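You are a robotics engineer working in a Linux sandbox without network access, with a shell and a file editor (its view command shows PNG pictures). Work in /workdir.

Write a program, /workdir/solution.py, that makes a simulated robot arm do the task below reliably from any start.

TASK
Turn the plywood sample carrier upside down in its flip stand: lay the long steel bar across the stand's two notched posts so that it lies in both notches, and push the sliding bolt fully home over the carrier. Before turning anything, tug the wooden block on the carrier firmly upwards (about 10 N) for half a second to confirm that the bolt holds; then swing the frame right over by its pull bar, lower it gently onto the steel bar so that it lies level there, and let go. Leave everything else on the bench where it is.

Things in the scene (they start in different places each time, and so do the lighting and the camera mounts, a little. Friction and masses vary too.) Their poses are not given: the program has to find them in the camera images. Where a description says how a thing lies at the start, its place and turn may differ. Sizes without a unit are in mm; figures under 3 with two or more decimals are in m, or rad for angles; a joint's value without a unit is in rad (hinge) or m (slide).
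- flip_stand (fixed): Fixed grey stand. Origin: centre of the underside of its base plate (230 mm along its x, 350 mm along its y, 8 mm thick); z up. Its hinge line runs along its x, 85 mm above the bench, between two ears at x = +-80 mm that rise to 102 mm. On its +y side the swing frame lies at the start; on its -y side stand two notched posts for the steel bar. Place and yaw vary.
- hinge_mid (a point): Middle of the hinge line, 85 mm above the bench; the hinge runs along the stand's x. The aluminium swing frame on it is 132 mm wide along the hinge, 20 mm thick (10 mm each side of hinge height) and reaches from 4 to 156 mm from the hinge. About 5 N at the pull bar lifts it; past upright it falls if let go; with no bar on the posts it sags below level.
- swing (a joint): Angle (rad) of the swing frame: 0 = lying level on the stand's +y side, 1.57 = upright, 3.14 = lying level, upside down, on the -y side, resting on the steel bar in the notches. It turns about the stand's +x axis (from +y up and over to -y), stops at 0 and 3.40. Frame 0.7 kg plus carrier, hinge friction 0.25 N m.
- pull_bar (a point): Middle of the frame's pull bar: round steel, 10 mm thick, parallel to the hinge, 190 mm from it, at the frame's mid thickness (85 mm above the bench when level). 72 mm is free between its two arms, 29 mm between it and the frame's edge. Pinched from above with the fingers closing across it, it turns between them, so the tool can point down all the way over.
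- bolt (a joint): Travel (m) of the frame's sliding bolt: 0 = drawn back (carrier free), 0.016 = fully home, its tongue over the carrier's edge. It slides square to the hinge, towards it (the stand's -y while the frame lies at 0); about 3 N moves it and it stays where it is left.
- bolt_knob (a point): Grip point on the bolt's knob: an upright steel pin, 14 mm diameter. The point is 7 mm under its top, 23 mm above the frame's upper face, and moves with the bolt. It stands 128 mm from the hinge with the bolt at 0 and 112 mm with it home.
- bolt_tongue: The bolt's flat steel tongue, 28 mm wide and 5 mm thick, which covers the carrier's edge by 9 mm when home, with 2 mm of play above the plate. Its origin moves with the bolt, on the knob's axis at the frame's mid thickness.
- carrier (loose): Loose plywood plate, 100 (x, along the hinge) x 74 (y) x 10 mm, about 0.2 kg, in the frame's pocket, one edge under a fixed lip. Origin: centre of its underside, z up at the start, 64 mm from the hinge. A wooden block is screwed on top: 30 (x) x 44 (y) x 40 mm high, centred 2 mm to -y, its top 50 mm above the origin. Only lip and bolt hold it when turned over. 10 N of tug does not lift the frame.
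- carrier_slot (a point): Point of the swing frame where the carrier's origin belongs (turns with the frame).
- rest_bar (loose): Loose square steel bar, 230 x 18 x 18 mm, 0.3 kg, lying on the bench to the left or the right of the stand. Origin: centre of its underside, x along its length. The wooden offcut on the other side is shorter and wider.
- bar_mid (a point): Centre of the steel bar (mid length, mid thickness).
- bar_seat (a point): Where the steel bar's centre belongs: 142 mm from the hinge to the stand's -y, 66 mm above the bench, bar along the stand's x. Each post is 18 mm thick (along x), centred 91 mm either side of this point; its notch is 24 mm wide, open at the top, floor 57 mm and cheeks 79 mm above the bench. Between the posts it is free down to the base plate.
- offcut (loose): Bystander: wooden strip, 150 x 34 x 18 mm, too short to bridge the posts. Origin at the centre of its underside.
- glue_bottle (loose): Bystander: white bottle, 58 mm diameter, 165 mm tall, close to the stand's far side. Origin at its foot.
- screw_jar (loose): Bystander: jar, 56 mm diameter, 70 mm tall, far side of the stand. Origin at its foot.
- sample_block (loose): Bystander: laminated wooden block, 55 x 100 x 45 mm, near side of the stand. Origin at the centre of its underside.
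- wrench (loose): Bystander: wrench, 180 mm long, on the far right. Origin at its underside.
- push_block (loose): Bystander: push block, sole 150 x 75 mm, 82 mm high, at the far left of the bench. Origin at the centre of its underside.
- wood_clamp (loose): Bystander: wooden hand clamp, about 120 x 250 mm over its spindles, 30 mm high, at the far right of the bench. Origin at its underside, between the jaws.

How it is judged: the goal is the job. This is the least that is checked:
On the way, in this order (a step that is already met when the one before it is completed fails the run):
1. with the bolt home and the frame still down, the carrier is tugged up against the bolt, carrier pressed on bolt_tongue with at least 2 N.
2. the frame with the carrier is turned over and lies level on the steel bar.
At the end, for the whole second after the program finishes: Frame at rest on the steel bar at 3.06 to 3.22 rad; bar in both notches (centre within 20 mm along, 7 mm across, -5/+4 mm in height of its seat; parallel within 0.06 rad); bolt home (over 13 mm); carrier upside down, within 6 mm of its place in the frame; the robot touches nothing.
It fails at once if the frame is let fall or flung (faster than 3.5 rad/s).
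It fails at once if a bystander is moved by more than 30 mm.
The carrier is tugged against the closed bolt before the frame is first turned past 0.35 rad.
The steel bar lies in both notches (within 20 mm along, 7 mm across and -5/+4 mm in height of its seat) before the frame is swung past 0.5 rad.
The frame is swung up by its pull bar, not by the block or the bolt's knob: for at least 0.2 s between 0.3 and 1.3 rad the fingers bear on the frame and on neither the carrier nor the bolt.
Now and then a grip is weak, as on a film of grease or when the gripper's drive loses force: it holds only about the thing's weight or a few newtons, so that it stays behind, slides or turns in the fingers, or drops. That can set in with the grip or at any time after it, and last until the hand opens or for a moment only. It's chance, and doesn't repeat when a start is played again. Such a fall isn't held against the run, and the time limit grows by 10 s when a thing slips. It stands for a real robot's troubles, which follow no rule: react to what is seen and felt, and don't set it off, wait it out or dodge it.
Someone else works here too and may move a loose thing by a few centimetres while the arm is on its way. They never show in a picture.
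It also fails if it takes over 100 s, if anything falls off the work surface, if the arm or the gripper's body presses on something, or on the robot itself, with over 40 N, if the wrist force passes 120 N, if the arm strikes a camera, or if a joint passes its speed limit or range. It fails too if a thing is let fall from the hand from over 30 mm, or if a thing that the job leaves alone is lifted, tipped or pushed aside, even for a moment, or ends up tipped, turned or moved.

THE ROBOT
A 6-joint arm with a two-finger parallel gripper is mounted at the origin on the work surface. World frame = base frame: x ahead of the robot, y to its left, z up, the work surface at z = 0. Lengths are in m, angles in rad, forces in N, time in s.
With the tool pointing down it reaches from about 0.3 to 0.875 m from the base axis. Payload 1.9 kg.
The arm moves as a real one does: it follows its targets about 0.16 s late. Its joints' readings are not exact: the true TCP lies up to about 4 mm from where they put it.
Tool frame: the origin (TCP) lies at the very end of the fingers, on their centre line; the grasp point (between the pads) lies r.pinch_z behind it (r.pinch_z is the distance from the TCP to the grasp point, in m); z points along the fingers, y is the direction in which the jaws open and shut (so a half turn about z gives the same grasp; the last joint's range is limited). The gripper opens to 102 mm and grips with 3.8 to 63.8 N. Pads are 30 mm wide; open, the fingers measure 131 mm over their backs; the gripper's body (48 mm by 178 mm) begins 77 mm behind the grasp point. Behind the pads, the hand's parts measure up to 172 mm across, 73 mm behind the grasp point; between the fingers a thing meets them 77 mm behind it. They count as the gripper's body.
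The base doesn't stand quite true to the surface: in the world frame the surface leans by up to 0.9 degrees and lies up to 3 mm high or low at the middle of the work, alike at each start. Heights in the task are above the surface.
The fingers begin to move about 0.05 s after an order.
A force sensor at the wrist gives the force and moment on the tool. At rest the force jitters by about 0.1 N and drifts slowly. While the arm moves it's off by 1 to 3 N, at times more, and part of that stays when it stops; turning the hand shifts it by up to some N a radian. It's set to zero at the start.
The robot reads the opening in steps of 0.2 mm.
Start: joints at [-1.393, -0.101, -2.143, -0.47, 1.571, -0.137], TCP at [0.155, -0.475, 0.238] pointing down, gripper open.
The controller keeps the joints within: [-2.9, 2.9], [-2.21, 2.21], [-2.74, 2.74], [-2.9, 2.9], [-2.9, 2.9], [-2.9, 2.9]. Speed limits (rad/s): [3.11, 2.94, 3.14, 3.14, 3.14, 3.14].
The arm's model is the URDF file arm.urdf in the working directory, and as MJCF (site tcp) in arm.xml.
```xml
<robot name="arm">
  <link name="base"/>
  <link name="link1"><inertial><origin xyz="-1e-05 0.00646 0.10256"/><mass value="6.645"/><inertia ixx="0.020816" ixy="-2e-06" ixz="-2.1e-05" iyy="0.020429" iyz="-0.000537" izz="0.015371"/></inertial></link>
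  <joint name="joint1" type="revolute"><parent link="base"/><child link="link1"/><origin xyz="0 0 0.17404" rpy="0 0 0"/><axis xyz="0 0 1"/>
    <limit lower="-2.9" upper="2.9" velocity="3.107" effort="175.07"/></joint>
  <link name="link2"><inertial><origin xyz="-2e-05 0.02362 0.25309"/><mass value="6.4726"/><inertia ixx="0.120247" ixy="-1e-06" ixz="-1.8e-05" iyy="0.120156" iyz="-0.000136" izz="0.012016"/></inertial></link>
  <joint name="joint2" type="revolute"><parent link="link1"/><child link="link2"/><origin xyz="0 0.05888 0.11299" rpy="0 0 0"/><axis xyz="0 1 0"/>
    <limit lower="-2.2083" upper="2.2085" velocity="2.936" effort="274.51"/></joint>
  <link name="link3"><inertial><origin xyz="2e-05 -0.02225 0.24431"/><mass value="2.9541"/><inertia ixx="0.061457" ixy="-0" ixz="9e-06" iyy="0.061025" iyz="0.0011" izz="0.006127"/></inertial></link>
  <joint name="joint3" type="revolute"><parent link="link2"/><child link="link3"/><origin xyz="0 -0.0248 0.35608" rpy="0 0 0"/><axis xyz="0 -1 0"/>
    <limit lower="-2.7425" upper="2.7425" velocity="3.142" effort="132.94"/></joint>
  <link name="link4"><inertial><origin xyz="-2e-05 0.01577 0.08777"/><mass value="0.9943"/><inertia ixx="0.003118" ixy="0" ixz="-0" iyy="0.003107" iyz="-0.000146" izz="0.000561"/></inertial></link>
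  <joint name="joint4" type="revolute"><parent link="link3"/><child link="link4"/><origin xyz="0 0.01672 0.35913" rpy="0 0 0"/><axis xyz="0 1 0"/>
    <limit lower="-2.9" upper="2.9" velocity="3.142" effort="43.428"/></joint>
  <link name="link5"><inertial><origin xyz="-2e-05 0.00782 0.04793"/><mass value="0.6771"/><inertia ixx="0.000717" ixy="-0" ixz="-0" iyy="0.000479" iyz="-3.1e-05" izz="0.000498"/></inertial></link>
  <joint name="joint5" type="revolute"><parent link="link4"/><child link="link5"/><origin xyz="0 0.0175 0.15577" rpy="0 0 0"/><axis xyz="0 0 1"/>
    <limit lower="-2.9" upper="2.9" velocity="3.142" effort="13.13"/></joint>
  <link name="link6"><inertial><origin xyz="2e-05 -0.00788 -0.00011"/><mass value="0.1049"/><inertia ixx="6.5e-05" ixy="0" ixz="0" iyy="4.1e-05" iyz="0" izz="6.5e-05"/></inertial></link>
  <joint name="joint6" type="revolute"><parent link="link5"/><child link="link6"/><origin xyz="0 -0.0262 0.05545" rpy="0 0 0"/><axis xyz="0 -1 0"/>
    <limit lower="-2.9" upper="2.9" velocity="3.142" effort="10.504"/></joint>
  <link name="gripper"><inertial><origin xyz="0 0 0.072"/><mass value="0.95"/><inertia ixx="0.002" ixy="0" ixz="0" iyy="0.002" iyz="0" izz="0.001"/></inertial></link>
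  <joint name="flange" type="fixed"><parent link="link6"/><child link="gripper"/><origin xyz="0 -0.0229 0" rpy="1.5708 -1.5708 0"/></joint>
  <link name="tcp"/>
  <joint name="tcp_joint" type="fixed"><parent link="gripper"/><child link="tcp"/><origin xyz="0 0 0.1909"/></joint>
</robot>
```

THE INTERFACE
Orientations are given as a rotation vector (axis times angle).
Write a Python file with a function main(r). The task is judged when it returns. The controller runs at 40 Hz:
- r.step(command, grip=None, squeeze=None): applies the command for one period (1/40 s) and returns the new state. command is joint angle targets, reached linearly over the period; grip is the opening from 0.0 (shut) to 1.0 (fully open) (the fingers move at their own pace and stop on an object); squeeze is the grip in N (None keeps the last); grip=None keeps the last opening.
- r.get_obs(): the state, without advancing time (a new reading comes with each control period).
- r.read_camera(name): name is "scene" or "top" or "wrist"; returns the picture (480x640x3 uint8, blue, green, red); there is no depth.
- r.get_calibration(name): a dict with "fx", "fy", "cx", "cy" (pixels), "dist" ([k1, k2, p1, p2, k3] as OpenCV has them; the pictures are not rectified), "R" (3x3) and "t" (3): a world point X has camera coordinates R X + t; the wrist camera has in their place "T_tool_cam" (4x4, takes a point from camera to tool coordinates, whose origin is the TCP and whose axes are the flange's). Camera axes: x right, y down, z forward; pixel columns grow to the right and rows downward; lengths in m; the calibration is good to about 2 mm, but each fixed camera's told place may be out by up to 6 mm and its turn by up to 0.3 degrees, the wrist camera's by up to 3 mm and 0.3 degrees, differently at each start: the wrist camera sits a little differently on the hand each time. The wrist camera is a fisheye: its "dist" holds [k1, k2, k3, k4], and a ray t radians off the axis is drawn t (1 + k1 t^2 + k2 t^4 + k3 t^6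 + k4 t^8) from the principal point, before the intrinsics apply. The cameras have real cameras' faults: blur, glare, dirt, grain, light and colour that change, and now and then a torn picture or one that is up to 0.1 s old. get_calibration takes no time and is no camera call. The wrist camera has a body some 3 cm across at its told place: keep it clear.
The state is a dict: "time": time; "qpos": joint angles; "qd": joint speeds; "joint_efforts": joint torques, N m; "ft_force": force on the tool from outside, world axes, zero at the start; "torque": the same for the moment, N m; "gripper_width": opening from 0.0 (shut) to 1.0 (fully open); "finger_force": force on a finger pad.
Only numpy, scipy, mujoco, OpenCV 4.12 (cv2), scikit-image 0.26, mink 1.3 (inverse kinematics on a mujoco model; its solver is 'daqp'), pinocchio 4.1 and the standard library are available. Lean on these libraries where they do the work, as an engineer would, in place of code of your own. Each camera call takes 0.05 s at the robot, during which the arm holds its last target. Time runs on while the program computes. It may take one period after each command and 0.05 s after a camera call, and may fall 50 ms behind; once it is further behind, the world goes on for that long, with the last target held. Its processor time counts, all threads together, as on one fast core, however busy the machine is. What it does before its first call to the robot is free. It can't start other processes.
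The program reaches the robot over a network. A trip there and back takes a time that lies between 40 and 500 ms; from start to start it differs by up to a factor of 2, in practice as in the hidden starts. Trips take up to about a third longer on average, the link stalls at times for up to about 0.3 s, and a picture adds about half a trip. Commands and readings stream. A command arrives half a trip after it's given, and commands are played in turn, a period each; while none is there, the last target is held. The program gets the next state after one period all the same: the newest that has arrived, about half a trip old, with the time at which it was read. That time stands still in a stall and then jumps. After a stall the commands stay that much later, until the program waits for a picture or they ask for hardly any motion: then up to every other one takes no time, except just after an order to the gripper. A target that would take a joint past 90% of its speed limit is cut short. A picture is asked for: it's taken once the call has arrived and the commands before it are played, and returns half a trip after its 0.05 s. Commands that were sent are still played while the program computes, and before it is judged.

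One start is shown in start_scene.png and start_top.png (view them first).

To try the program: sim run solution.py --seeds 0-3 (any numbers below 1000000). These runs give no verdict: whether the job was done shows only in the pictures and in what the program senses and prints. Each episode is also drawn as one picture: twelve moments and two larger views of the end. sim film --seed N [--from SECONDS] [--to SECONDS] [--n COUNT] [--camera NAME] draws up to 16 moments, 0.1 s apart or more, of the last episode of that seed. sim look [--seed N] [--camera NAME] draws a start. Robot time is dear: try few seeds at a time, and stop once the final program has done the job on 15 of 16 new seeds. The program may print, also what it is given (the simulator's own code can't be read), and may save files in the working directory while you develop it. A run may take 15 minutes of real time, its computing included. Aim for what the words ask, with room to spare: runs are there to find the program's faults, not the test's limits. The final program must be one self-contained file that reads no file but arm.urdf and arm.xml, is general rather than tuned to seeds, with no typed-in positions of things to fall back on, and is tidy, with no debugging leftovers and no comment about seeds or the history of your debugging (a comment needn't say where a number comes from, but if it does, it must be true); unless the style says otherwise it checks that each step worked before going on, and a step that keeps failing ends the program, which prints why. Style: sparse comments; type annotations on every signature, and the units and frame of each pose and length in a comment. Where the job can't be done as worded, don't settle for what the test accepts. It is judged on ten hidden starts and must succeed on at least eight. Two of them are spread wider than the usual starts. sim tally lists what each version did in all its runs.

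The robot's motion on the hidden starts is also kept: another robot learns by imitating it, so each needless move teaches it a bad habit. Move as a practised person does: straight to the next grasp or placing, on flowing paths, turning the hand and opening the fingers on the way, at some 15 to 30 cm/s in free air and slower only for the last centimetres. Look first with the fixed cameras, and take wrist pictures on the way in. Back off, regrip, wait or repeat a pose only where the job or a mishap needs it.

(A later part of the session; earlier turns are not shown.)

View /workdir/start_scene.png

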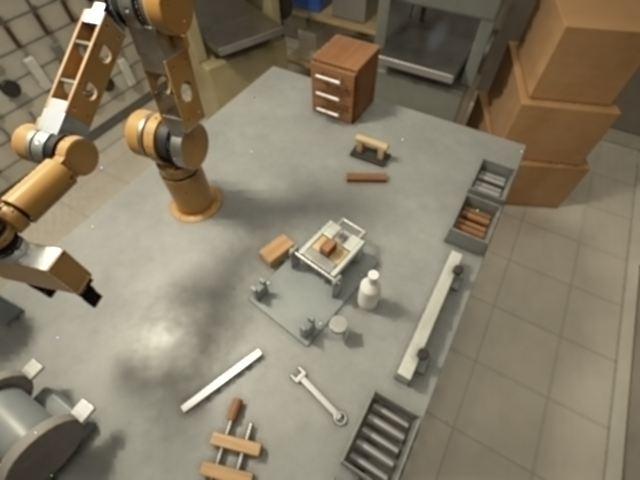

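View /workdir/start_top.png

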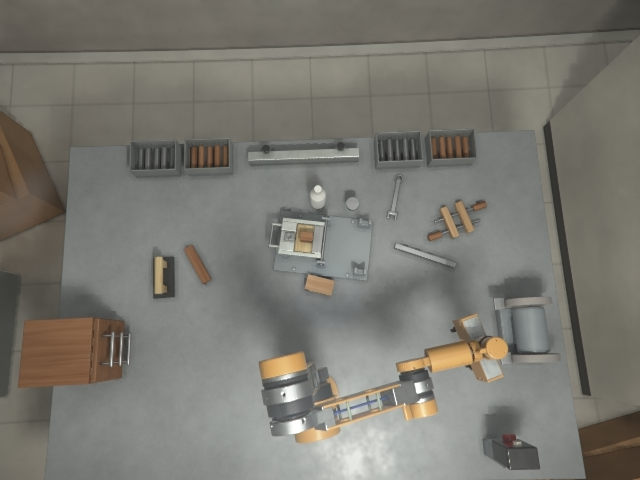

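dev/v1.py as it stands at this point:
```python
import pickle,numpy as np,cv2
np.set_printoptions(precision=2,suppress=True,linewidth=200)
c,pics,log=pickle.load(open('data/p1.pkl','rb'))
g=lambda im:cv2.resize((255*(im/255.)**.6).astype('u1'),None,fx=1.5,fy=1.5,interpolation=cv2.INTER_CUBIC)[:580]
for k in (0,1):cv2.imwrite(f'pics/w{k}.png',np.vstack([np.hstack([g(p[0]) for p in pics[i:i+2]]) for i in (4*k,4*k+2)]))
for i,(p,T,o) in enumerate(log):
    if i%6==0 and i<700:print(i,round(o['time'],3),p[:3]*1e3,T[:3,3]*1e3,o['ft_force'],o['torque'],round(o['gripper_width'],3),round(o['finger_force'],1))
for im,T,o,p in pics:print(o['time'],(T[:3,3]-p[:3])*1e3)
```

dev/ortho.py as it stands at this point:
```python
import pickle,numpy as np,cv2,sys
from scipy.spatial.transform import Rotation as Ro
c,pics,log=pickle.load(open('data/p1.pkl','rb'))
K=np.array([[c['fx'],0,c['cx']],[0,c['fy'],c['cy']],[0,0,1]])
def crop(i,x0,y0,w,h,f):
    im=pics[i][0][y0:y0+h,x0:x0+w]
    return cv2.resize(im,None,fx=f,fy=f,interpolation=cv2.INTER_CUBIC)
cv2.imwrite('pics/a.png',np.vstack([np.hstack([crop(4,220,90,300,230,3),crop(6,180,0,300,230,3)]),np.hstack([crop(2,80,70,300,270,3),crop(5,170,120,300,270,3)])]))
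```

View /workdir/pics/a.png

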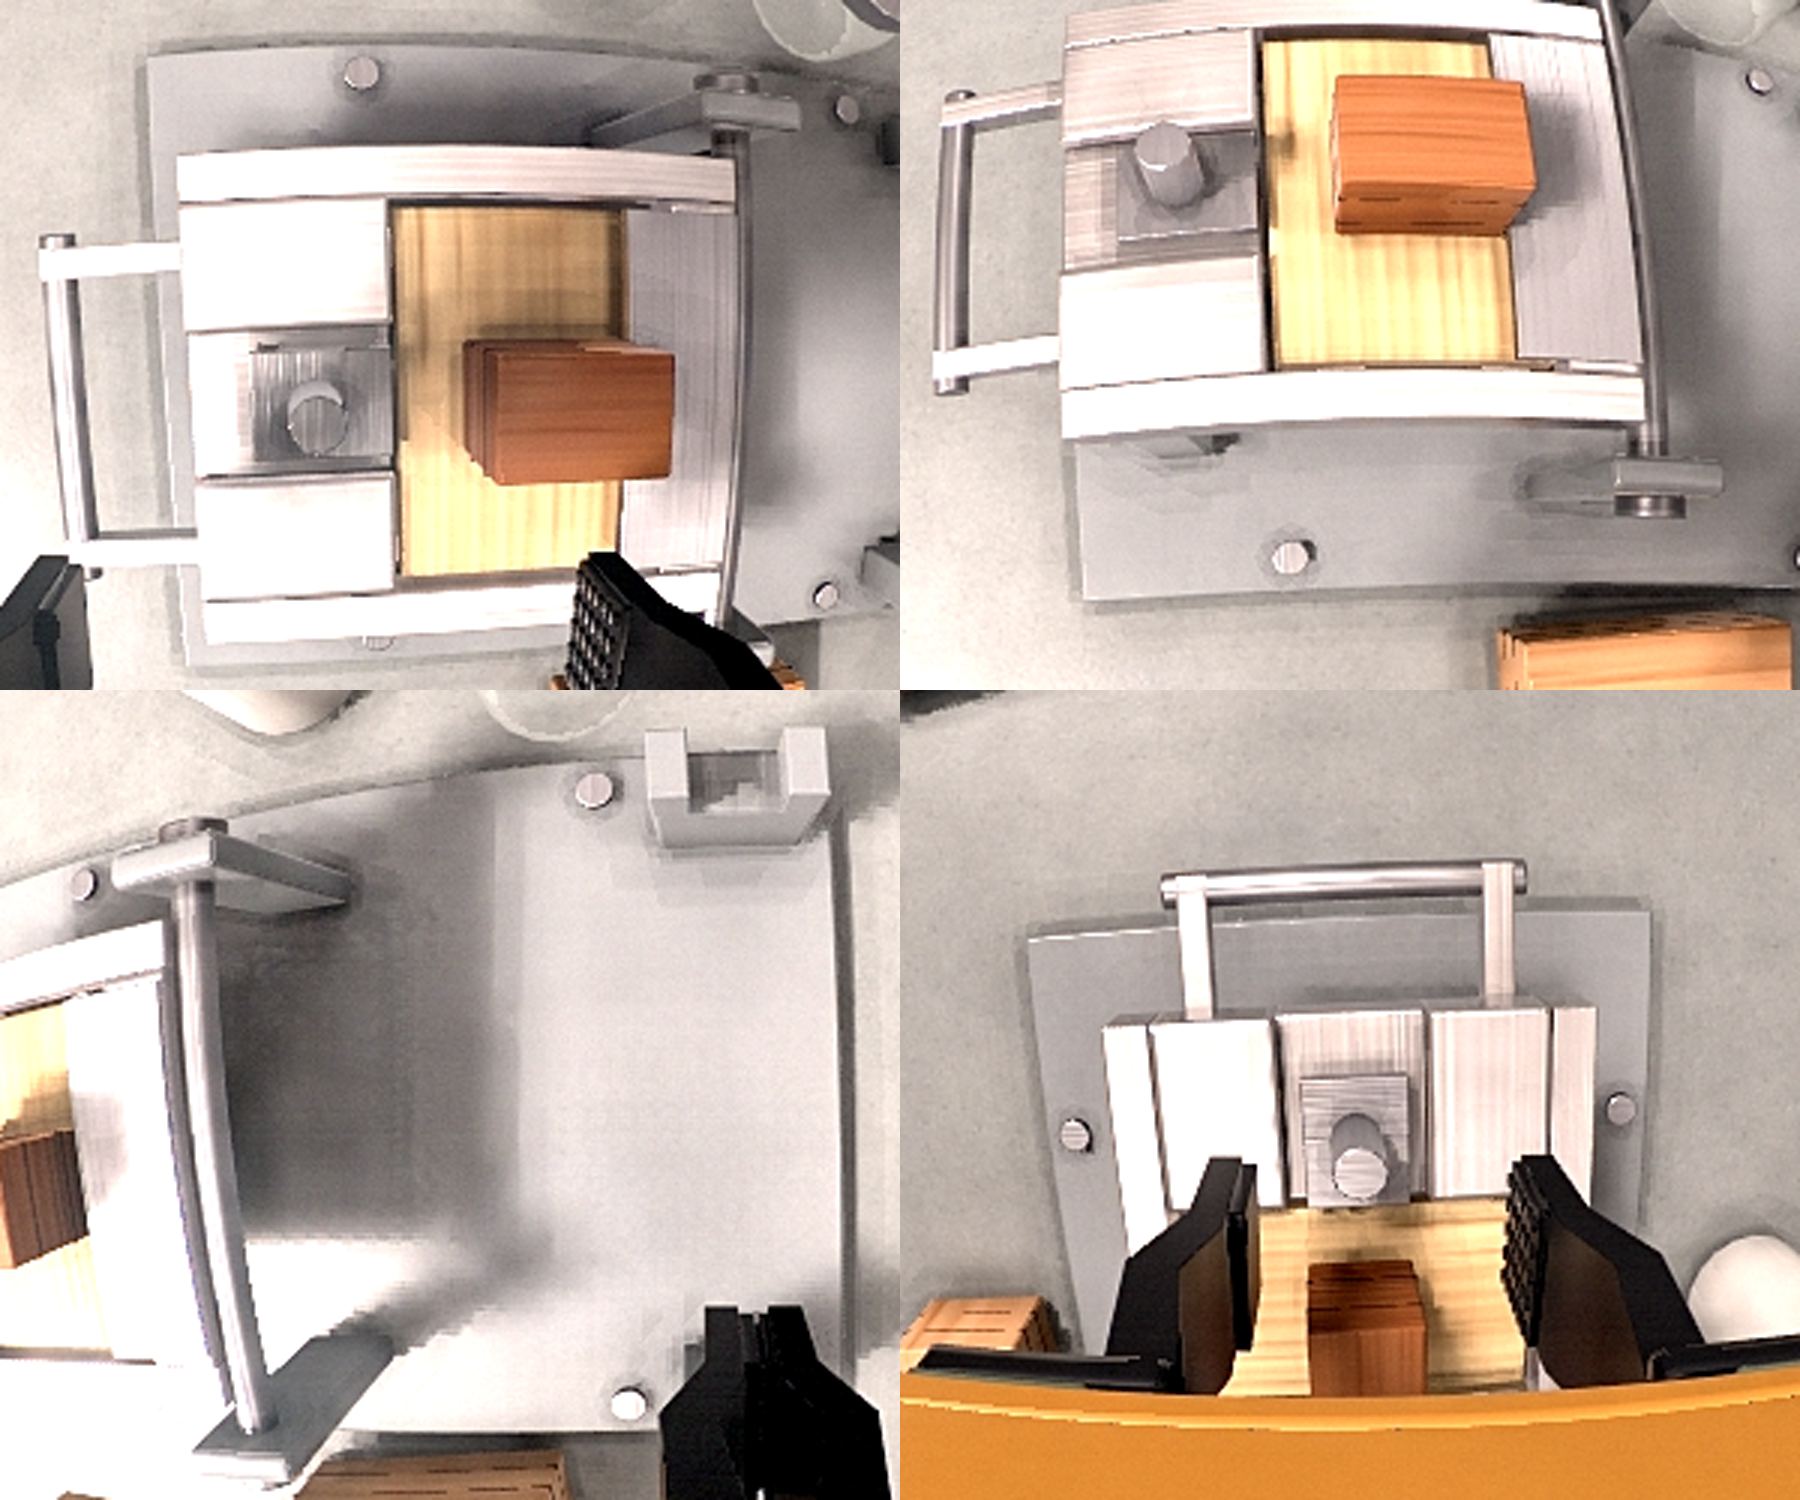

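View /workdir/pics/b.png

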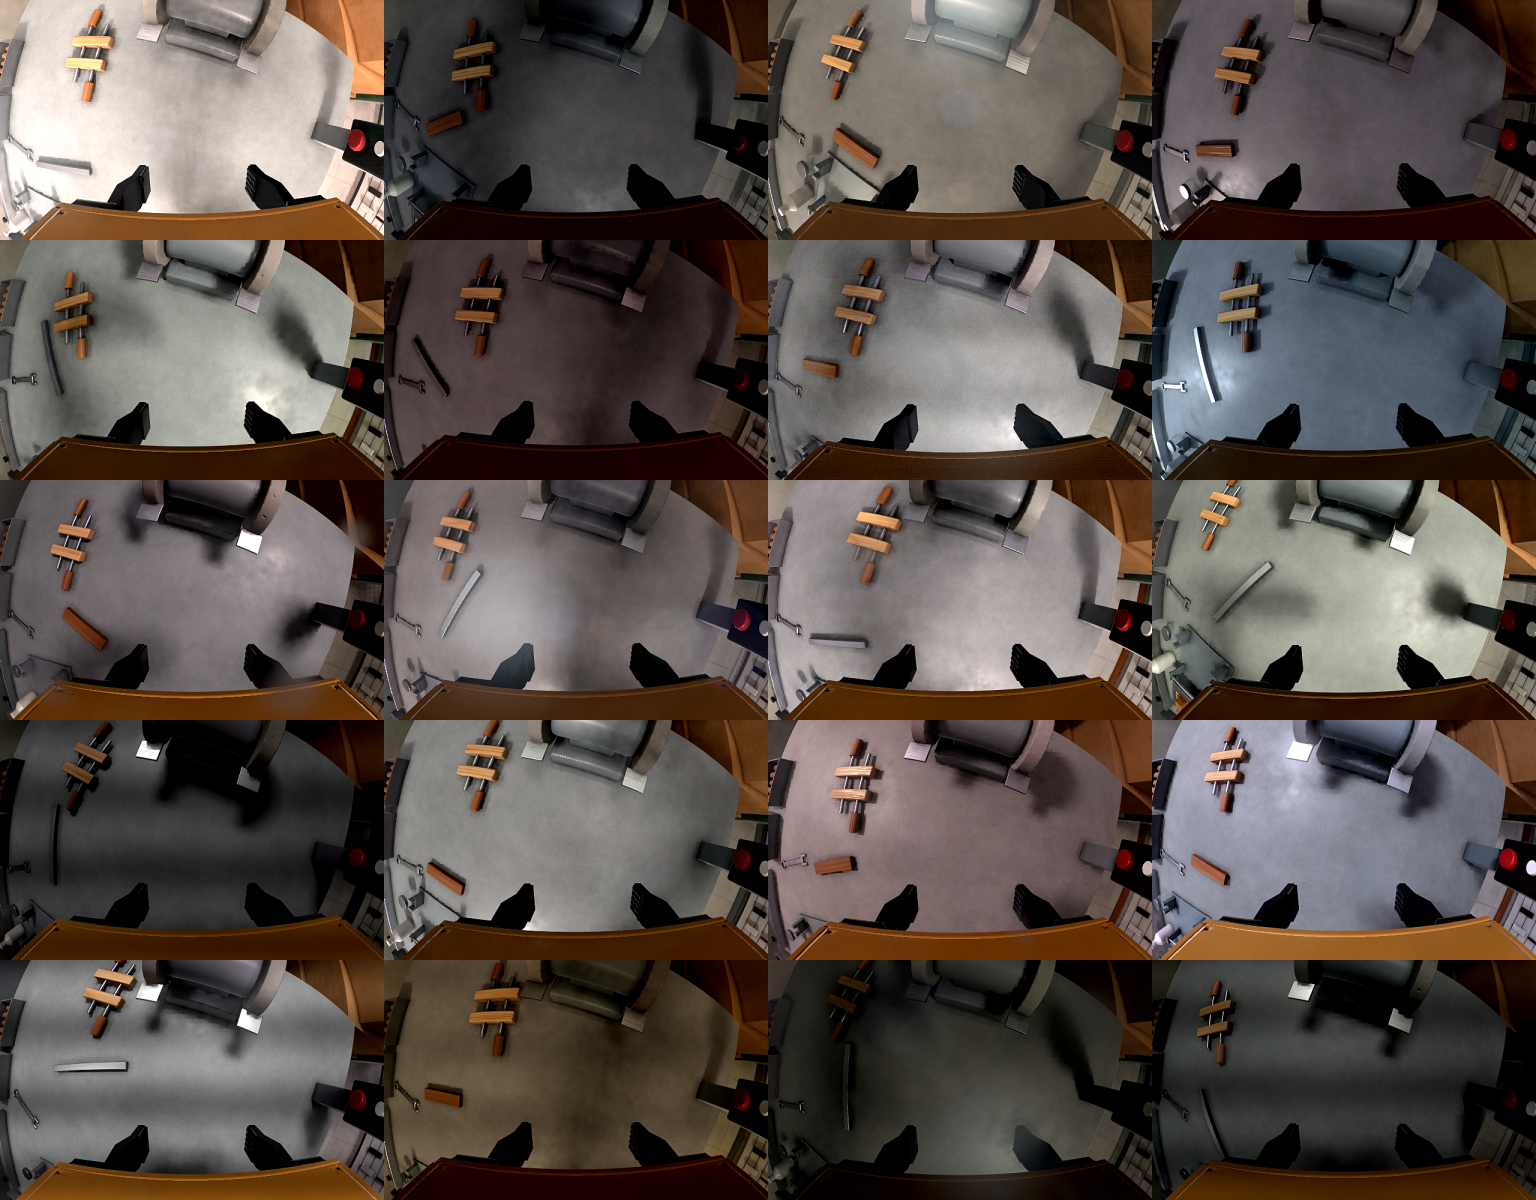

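```bash
cd /workdir; cat > dev/part1.py <<'E'
"""Lay the rest bar, close and test the bolt, and turn the flip stand's frame over.

Lengths are in m, angles in rad, forces in N and times in s unless a comment says otherwise.
A pose is a 4x4 matrix. Frames:
  world: the robot's base.
  stand: origin on the bench under the middle of the hinge, x along the hinge, z up.
  bar:   origin at the centre of the steel bar's underside, x along its length, z up.
  tool:  origin at the TCP, z along the fingers, y along the jaws' travel.
"""
from __future__ import annotations

import itertools
from collections import deque
from dataclasses import dataclass, field
from typing import Any, Callable, Sequence

import cv2
import mink
import mujoco
import numpy as np
from scipy.ndimage import gaussian_filter1d, maximum_filter1d
from scipy.spatial.transform import Rotation
from skimage.feature import peak_local_max

Array = np.ndarray
Floats = Sequence[float] | Array

# Lengths in m, stand frame.
HINGE_Z = 0.085
PULL_RADIUS = 0.190
PULL_THICKNESS = 0.010
SEAT_Y = -0.142
NOTCH_FLOOR_Z = 0.057
CHEEK_TOP_Z = 0.079
KNOB_BACK_Y = 0.128
KNOB_HOME_Y = 0.112
KNOB_TOP_Z = 0.125
KNOB_THICKNESS = 0.014
BLOCK_Y = 0.062
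BLOCK_TOP_Z = 0.130
BLOCK_LENGTH = 0.044
# Lengths in m, bar frame.
BAR_LENGTH = 0.230
BAR_SIDE = 0.018
# Length in m, tool frame.
JAW_SPAN = 0.102


class StepFailed(Exception):
    """A step of the job could not be done."""


# ---------------------------------------------------------------- geometry


def pose(position: Floats = (0, 0, 0), rotvec: Floats = (0, 0, 0)) -> Array:
    """Pose from a position (m) and a rotation vector (rad), both in the parent frame."""
    matrix = np.eye(4)
    matrix[:3, :3] = cv2.Rodrigues(np.asarray(rotvec, float))[0]
    matrix[:3, 3] = position
    return matrix


def transform(frame: Array, points: Array) -> Array:
    """Points (m) taken from a frame to its parent."""
    return points @ frame[:3, :3].T + frame[:3, 3]


def yaw_of(frame: Array) -> float:
    """Heading (rad) of a frame's x axis in its parent."""
    return float(np.arctan2(frame[1, 0], frame[0, 0]))


@dataclass
class Solid:
    """A box, or a cylinder along its own x axis."""

    frame: Array  # pose of the centre in the model's frame, m
    half: Array  # half sizes, m, own frame
    round: bool = False

    def placed(self, parent: Array) -> Solid:
        """The solid in the frame in which the pose `parent` (m) is given."""
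        return Solid(parent @ self.frame, self.half, self.round)

    def edges(self, eye: Array, spacing: float) -> tuple[Array, Array]:
        """Edge points `spacing` m apart and their directions; these and the eye in the model's frame, m."""
        points, directions = [], []
        for axis in range(1 if self.round else 3):
            count = max(1, round(2 * self.half[axis] / spacing))
            line = np.outer((2 * np.arange(count) + 1) / count - 1, np.eye(3)[axis] * self.half)
            if self.round:
                _, y, z = (eye - self.frame[:3, 3]) @ self.frame[:3, :3]
                offsets = np.outer((-1, 1), (0, -z, y)) * self.half[1] / np.hypot(y, z)
            else:
                offsets = np.roll([(0, 1, 1), (0, 1, -1), (0, -1, 1), (0, -1, -1)], axis, 1) * self.half
            points.append((offsets[:, None] + line).reshape(-1, 3))
            directions.append(np.tile(np.eye(3)[axis], (len(points[-1]), 1)))
        if self.round:
            turn = np.linspace(0, 2 * np.pi, max(4, round(2 * np.pi * self.half[1] / spacing)), endpoint=False)
            points.append(np.c_[np.ones_like(turn), np.cos(turn), np.sin(turn)] * self.half)
            directions.append(np.c_[np.zeros_like(turn), -np.sin(turn), np.cos(turn)])
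        return transform(self.frame, np.vstack(points)), np.vstack(directions) @ self.frame[:3, :3].T

    def hides(self, eye: Array, points: Array) -> Array:
        """Which points it hides from the eye (both m, model's frame)."""
        start = (eye - self.frame[:3, 3]) @ self.frame[:3, :3]
        rays = self.frame[:3, :3].T @ (points - eye).T + 1e-12
        core = self.half * ((1, 0.7, 0.7) if self.round else 1) - 2e-4
        low, high = (-core - start)[:, None] / rays, (core - start)[:, None] / rays
        enter, leave = np.minimum(low, high).max(0), np.maximum(low, high).min(0)
        return (enter < leave) & (enter < 1) & (leave > 0)


def box(x: Floats, y: Floats, z: Floats, round_: bool = False) -> Solid:
    """Solid from its extents in mm, model's frame."""
    extents = np.array([x, y, z], float) / 1000
    return Solid(pose(extents.mean(1)), np.ptp(extents, axis=1) / 2, round_)


def pin(x: float, y: float, z: Floats, radius: float) -> Solid:
    """Upright cylinder; mm, model's frame."""
    centre = np.array([x, y, np.mean(z)]) / 1000
    return Solid(pose(centre, (0, -np.pi / 2, 0)), np.array([np.ptp(z) / 2, radius, radius]) / 1000, True)


def both_sides(x: Floats, y: Floats, z: Floats) -> list[Solid]:
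    """A box and its mirror image in x; mm, model's frame."""
    return [box(x, y, z), box(np.negative(x), y, z)]


# Shapes in mm: stand frame with the swing frame at 0, and bar frame for BAR.
#MODEL
BASE = [
    box((-115, 115), (-175, 175), (0, 8)),
    box((-75, 75), (-5, 5), (80, 90), True),
    *both_sides((75, 85), (-17, 17), (8, 102)),
    *both_sides((82, 100), (-164, -120), (8, 57)),
    *both_sides((82, 100), (-164, -154), (57, 79)),
    *both_sides((82, 100), (-130, -120), (57, 79)),
]
SWING_FRAME = [
    *both_sides((52, 66), (4, 156), (75, 95)),
    *both_sides((18, 52), (103, 156), (75, 95)),
    box((-18, 18), (103, 156), (75, 90)),
    box((-52, 52), (4, 35), (75, 95)),
    *both_sides((36, 44), (156, 194), (81, 89)),
    box((-48, 48), (185, 195), (80, 90), True),
]
PLATE = box((-50, 50), (27, 101), (80, 90))
BLOCK = box((-15, 15), (40, 84), (90, 130))
BOLT = [pin(0, 128, (97, 125), 7), box((-14, 14), (108, 142), (92, 97))]
BAR = [box((-115, 115), (-9, 9), (0, 18))]
#END


def swung(angle: float) -> list[Solid]:
    """Swing frame and carrier at a swing angle (rad), stand frame."""
    turn = pose((0, 0, HINGE_Z), (angle, 0, 0)) @ pose((0, 0, -HINGE_Z))
    return [solid.placed(turn) for solid in (*SWING_FRAME, PLATE, BLOCK)]


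# ---------------------------------------------------------------- vision


@dataclass
class View:
    """A picture and the camera that took it."""

    picture: Array
    calibration: dict[str, Any]
    camera: Array  # camera pose, m, world frame
    blockers: list[Solid] = field(default_factory=list)  # world frame

    def __post_init__(self) -> None:
        # The square root evens out contrast between the dark and the bright parts.
        self.tone = cv2.GaussianBlur(np.sqrt(self.picture.astype(np.float32) + 4), (0, 0), 0.7)
        steps = np.linalg.norm(self.tone[40:320:4, 1::4] - self.tone[40:320:4, ::4], axis=2)
        self.noise = max(float(np.median(steps)), 0.04)

    def project(self, points: Array) -> Array:
        """Pixels of points (m, world frame)."""
        c = self.calibration
        matrix = np.array([[c["fx"], 0, c["cx"]], [0, c["fy"], c["cy"]], [0, 0, 1]])
        distortion = np.asarray(c["dist"], float)
        local = (points - self.camera[:3, 3]) @ self.camera[:3, :3]
        local[:, 2] = np.maximum(local[:, 2], 0.01)
        if "T_tool_cam" in c:
            return cv2.fisheye.distortPoints((local[:, :2] / local[:, 2:])[None], matrix, distortion)[0]
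        return cv2.projectPoints(local, np.zeros(3), np.zeros(3), matrix, distortion)[0][:, 0]

    def outline(self, model: list[Solid], at: Array, spacing: float) -> tuple[Array, Array]:
        """Visible edge points (m, model's frame) and directions of a model posed `at` (m, world frame)."""
        to_model = np.linalg.inv(at)
        eye = transform(to_model, self.camera[:3, 3])
        points, directions = map(np.vstack, zip(*(solid.edges(eye, spacing) for solid in model)))
        pixels = self.project(transform(at, points))
        seen = np.all((pixels > 4) & (pixels < np.array(self.picture.shape[1::-1]) - 5), axis=1)
        for solid in model + [blocker.placed(to_model) for blocker in self.blockers]:
            seen &= ~solid.hides(eye, points)
        return points[seen], directions[seen]

    def plan(self, corner: Array, shape: Array, cell: float) -> Array:
        """The picture laid on a level grid of `cell` m that starts at `corner` (m, world frame)."""
        stride = 6
        rows, columns = ((np.arange(-1, n // stride + 2) + 0.5) * stride - 0.5 for n in shape)
        nodes = np.stack(np.meshgrid(rows, columns, 0, indexing="ij"), -1).reshape(-1, 3)
        pixels = self.project(corner + nodes * cell).reshape(len(rows), len(columns), 2).astype(np.float32)
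        pixels = cv2.resize(pixels, None, fx=stride, fy=stride)[stride:stride + shape[0], stride:stride + shape[1]]
        return cv2.remap(self.tone, pixels, None, cv2.INTER_LINEAR, borderMode=cv2.BORDER_REPLICATE)


class EdgeMatch:
    """The picture edges that lie within `reach` pixels of a model's outline."""

    def __init__(self, view: View, outline: tuple[Array, Array], at: Array, reach: int) -> None:
        # outline: m, model's frame; at: the model's pose, m, world frame.
        points, directions = outline
        small = 1e-4
        nudged = [points, points + small * directions]
        nudged += [transform(pose(twist[:3], twist[3:]), points) for twist in small * np.eye(6)]
        pixels, ahead, *moved = view.project(transform(at, np.vstack(nudged))).reshape(8, -1, 2)
        along = (ahead - pixels) / (np.linalg.norm(ahead - pixels, axis=1, keepdims=True) + 1e-12)
        across = along[:, ::-1] * (1, -1)
        self.jacobian = np.einsum("knc,nc->nk", np.array(moved) - pixels, across) / small

        offsets = np.arange(-reach - 1.5, reach + 2)
        line = pixels[:, None] + offsets[:, None] * across[:, None]
        profile = sum(
            cv2.remap(view.tone, (line + shift * along[:, None]).astype(np.float32), None, cv2.INTER_LINEAR,
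                      borderMode=cv2.BORDER_REPLICATE)
            for shift in (-1.5, 0, 1.5)) / 3
        slope = np.linalg.norm(np.diff(profile, axis=1), axis=2) + 1e-6
        before, peak, after = slope[:, :-2], slope[:, 1:-1], slope[:, 2:]
        is_peak = (peak > before) & (peak >= after)
        weight = is_peak * peak**2 / (peak**2 + (2.5 * view.noise) ** 2)
        weight *= np.sqrt(peak / maximum_filter1d(peak, 7, axis=1))
        place = np.arange(-reach, reach + 1) + is_peak * (after - before) / (2 * abs(2 * peak - before - after) + 1e-9)
        best = np.argsort(-weight, axis=1)[:, :5]
        self.weight = np.take_along_axis(weight, best, 1)
        self.offset = np.take_along_axis(place, best, 1)  # pixels

    def support(self, twist: Array, blur: float) -> Array:
        """How well each edge agrees, within `blur` pixels, with the model moved by `twist` (m, rad, own frame)."""
        return self.weight * np.exp(-0.5 * ((self.offset - (self.jacobian @ twist)[:, None]) / blur) ** 2)


def agreement(views: list[View], model: list[Solid], at: Array, spacing: float = 0.005, blur: float = 1.0) -> float:
    """Share of the outline of a model posed `at` (m, world frame) that lies on picture edges."""
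    support = []
    for view in views:
        outline = view.outline(model, at, spacing)
        if len(outline[0]):
            support.extend(EdgeMatch(view, outline, at, int(3 * blur)).support(np.zeros(6), blur).max(1))
    return float(np.sum(support) / max(len(support), 20))


def refine(views: list[View], model: list[Solid], guess: Array, spread: Floats,
           spacing: float = 0.005) -> tuple[float, Array]:
    """Agreement and pose (m, world frame) of a model fitted to picture edges near `guess`.

    `spread` is the guess's uncertainty along (m) and about (rad) the model's own axes.
    """
    outlines = [(view, view.outline(model, guess, spacing)) for view in views]
    outlines = [(view, outline) for view, outline in outlines if len(outline[0]) >= 12]
    if not outlines:
        return 0.0, guess
    prior = np.diag(4 / np.square(spread))
    at, total = guess, np.zeros(6)
    for reach, blurs in ((9, np.geomspace(3.5, 1.2, 10)), (4, np.geomspace(1.4, 0.7, 10))):
        matches = [EdgeMatch(view, outline, at, reach) for view, outline in outlines]
        twist = np.zeros(6)
        for blur in blurs:
            normal, target = prior.copy(), -prior @ total
            for match in matches:
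                share = match.support(twist, blur)
                share /= (share.sum(1, keepdims=True) + 0.25) * blur**2
                normal += match.jacobian.T * share.sum(1) @ match.jacobian
                target += match.jacobian.T @ (share * match.offset).sum(1)
            twist = np.linalg.solve(normal, target)
        at, total = at @ pose(twist[:3], twist[3:]), total + twist
    return float(np.concatenate([match.support(twist, 1.0).max(1) for match in matches]).mean()), at
E
cat > dev/fitmodel.py <<'E'
import sys,pickle;sys.path.insert(0,'dev')
from part1 import *
np.set_printoptions(precision=2,suppress=True,linewidth=200)
c,pics,log=pickle.load(open('data/p1.pkl','rb'))
def hand(w):
    h=w*500
    return [box((-24,24),(-120,120),(-150,-86)),box((-16,16),(h-1,h+16),(-90,1)),box((-16,16),(-h-16,1-h),(-90,1))]
V=[View(im,c,T@c['T_tool_cam'],[s.placed(T) for s in hand(o['gripper_width']*.102)]) for im,T,o,p in pics]
P=dict(by0=-175,by1=175,sr=5,ex0=75,ex1=85,ey=17,pw=22,rx=52,cx=18,cy=103,cz=95,mz=90,ly=35,lz=95,ly0=4,ax=44,az=4,ay=194,px=48,pz=90,bx=0,by=0,bolt=0,t1=142,sx=100,sy=105,sz=12,srr=5,fx=66,fy=156,fz=95,PR=190,ez=102)
def M(P):
    g=type('o',(),P)
    return [box((-115,115),(g.by0,g.by1),(0,8)),box((-75,75),(-g.sr,g.sr),(85-g.sr,85+g.sr),True),*both_sides((g.ex0,g.ex1),(-g.ey,g.ey),(8,g.ez)),
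    *both_sides((82,100),(-142-g.pw,-142+g.pw),(8,57)),*both_sides((82,100),(-142-g.pw,-154),(57,79)),*both_sides((82,100),(-130,-142+g.pw),(57,79)),
    *both_sides((g.rx,g.fx),(4,g.fy),(75,g.fz)),*both_sides((g.cx,g.rx),(g.cy,g.fy),(75,g.cz)),box((-g.cx,g.cx),(g.cy,g.fy),(75,g.mz)),box((-g.rx,g.rx),(g.ly0,g.ly),(75,g.lz)),
    *both_sides((36,g.ax),(156,g.ay),(85-g.az,85+g.az)),box((-g.px,g.px),(g.PR-5,g.PR+5),(80,90),True),box((-50+g.bx,50+g.bx),(27+g.by,101+g.by),(g.pz-10,g.pz)),box((-15+g.bx,15+g.bx),(40+g.by,84+g.by),(g.pz,g.pz+40)),
    pin(0,128-g.bolt,(g.pz+7,125),7),box((-14,14),(108-g.bolt,g.t1-g.bolt),(g.pz+2,g.pz+7)),*[pin(a*g.sx,b*g.sy,(8,g.sz),g.srr) for a in(-1,1) for b in (-1,1)]]
S=[pose((.5925,.049,-.003),(0,0,.055))]*8
sp=[.02,.02,.01,.02,.02,.05]
best=max((refine(V[3:5],M(P),S[0]@pose((dx,dy,0)),sp) for dx in(-.01,0,.01) for dy in (-.01,0,.01)),key=lambda a:a[0]);S=[best[1]]*8
def tot(P):
    m=M(P);s=0
    for v,T in zip(V,S):
        o=v.outline(m,T,.003);s+=(EdgeMatch(v,o,T,3).support(np.zeros(6),.8).max(1)-.3).sum()
    return s
for it in range(3):
    for i,v in enumerate(V):
        sc,S[i]=refine([v],M(P),S[i],sp);print(i,round(sc,2),S[i][:3,3]*1e3,np.degrees(Rotation.from_matrix(S[i][:3,:3]).as_rotvec()))
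    if it==2:break
    for k in P:
        ds=np.arange(-6,6.1,1) if it==0 else np.arange(-1.5,1.6,.5)
        if k in('fx','fy','fz','PR','ez','sr','az','srr'):ds=np.arange(-1.5,1.6,.5)
        P[k]=float(P[k]+max(ds,key=lambda d:tot({**P,k:P[k]+d})))
    print(P)
out=[]
for i,(x0,y0) in zip((4,6,2,3),((220,90),(180,0),(20,70),(100,90))):
    im=cv2.resize(V[i].picture[y0:y0+270,x0:x0+370],None,fx=2.6,fy=2.6,interpolation=cv2.INTER_CUBIC)
    for p in V[i].project(transform(S[i],V[i].outline(M(P),S[i],.004)[0])):cv2.circle(im,tuple(int(round(a)) for a in ((p-(x0,y0)+.5)*2.6-.5)),1,(0,160,0),-1)
    out.append(im)
cv2.imwrite('pics/a.png',np.vstack([np.hstack(out[:2]),np.hstack(out[2:])]))
E
time python3 dev/fitmodel.py
```

View /workdir/pics/a.png

```text
0 0.65 [588.47  47.04  -1.67] [0.53 0.85 5.47]
1 0.6 [588.67  46.05  -2.23] [0.81 1.27 5.6 ]
2 0.59 [589.02  46.1   -2.22] [0.88 1.19 5.71]
3 0.66 [590.    46.29  -2.75] [0.32 1.   5.61]
4 0.72 [591.41  45.7   -2.99] [0.21 0.88 5.54]
5 0.72 [593.69  44.78  -2.75] [-0.21  1.06  5.55]
6 0.68 [591.08  46.63  -3.19] [0.34 0.87 5.47]
7 0.69 [590.25  46.45  -2.35] [0.95 0.55 5.52]
{'by0': -175.0, 'by1': 175.0, 'sr': 5.5, 'ex0': 76.0, 'ex1': 83.0, 'ey': 16.0, 'pw': 22.0, 'rx': 54.0, 'cx': 19.0, 'cy': 103.0, 'cz': 95.0, 'mz': 89.0, 'ly': 39.0, 'lz': 94.0, 'ly0': 4.0, 'ax': 44.0, 'az': 4.0, 'ay': 194.0, 'px': 49.0, 'pz': 91.0, 'bx': 0.0, 'by': 0.0, 'bolt': 4.0, 't1': 143.0, 'sx': 103.0, 'sy': 100.0, 'sz': 13.0, 'srr': 5.5, 'fx': 66.0, 'fy': 156.0, 'fz': 94.5, 'PR': 190.5, 'ez': 103.5}
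0 0.65 [588.52  46.95  -1.59] [0.49 0.82 5.46]
1 0.63 [588.69  46.09  -2.62] [0.68 1.2  5.6 ]
2 0.64 [589.01  46.11  -2.53] [0.75 1.16 5.69]
3 0.73 [590.08  46.12  -2.91] [0.28 0.98 5.58]
4 0.78 [591.46  45.53  -3.  ] [0.2  0.94 5.57]
5 0.79 [593.69  44.72  -3.41] [-0.16  1.16  5.54]
6 0.75 [590.92  46.46  -3.54] [0.28 1.04 5.47]
7 0.72 [590.26  46.53  -2.71] [0.77 0.67 5.5 ]
{'by0': -175.0, 'by1': 175.0, 'sr': 5.5, 'ex0': 75.5, 'ex1': 84.5, 'ey': 16.0, 'pw': 22.0, 'rx': 54.0, 'cx': 19.0, 'cy': 103.5, 'cz': 95.0, 'mz': 90.0, 'ly': 39.0, 'lz': 94.0, 'ly0': 4.0, 'ax': 44.0, 'az': 4.5, 'ay': 194.0, 'px': 49.0, 'pz': 91.0, 'bx': 0.0, 'by': 0.0, 'bolt': 4.0, 't1': 144.0, 'sx': 103.0, 'sy': 100.0, 'sz': 13.0, 'srr': 5.5, 'fx': 66.0, 'fy': 156.0, 'fz': 94.5, 'PR': 190.5, 'ez': 102.5}
0 0.67 [588.35  47.06  -1.67] [0.51 0.88 5.52]
1 0.63 [588.77  46.11  -2.61] [0.63 1.13 5.59]
2 0.65 [589.1   46.2   -2.64] [0.64 1.07 5.64]
3 0.74 [590.09  46.11  -3.06] [0.28 0.97 5.58]
4 0.78 [591.43  45.47  -3.05] [0.22 0.92 5.54]
5 0.79 [593.69  44.74  -3.51] [-0.12  1.15  5.54]
6 0.75 [591.    46.38  -3.59] [0.3  0.99 5.47]
7 0.73 [590.19  46.52  -2.72] [0.75 0.67 5.48]

real	0m46.983s
user	0m47.047s
sys	0m0.166s
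```

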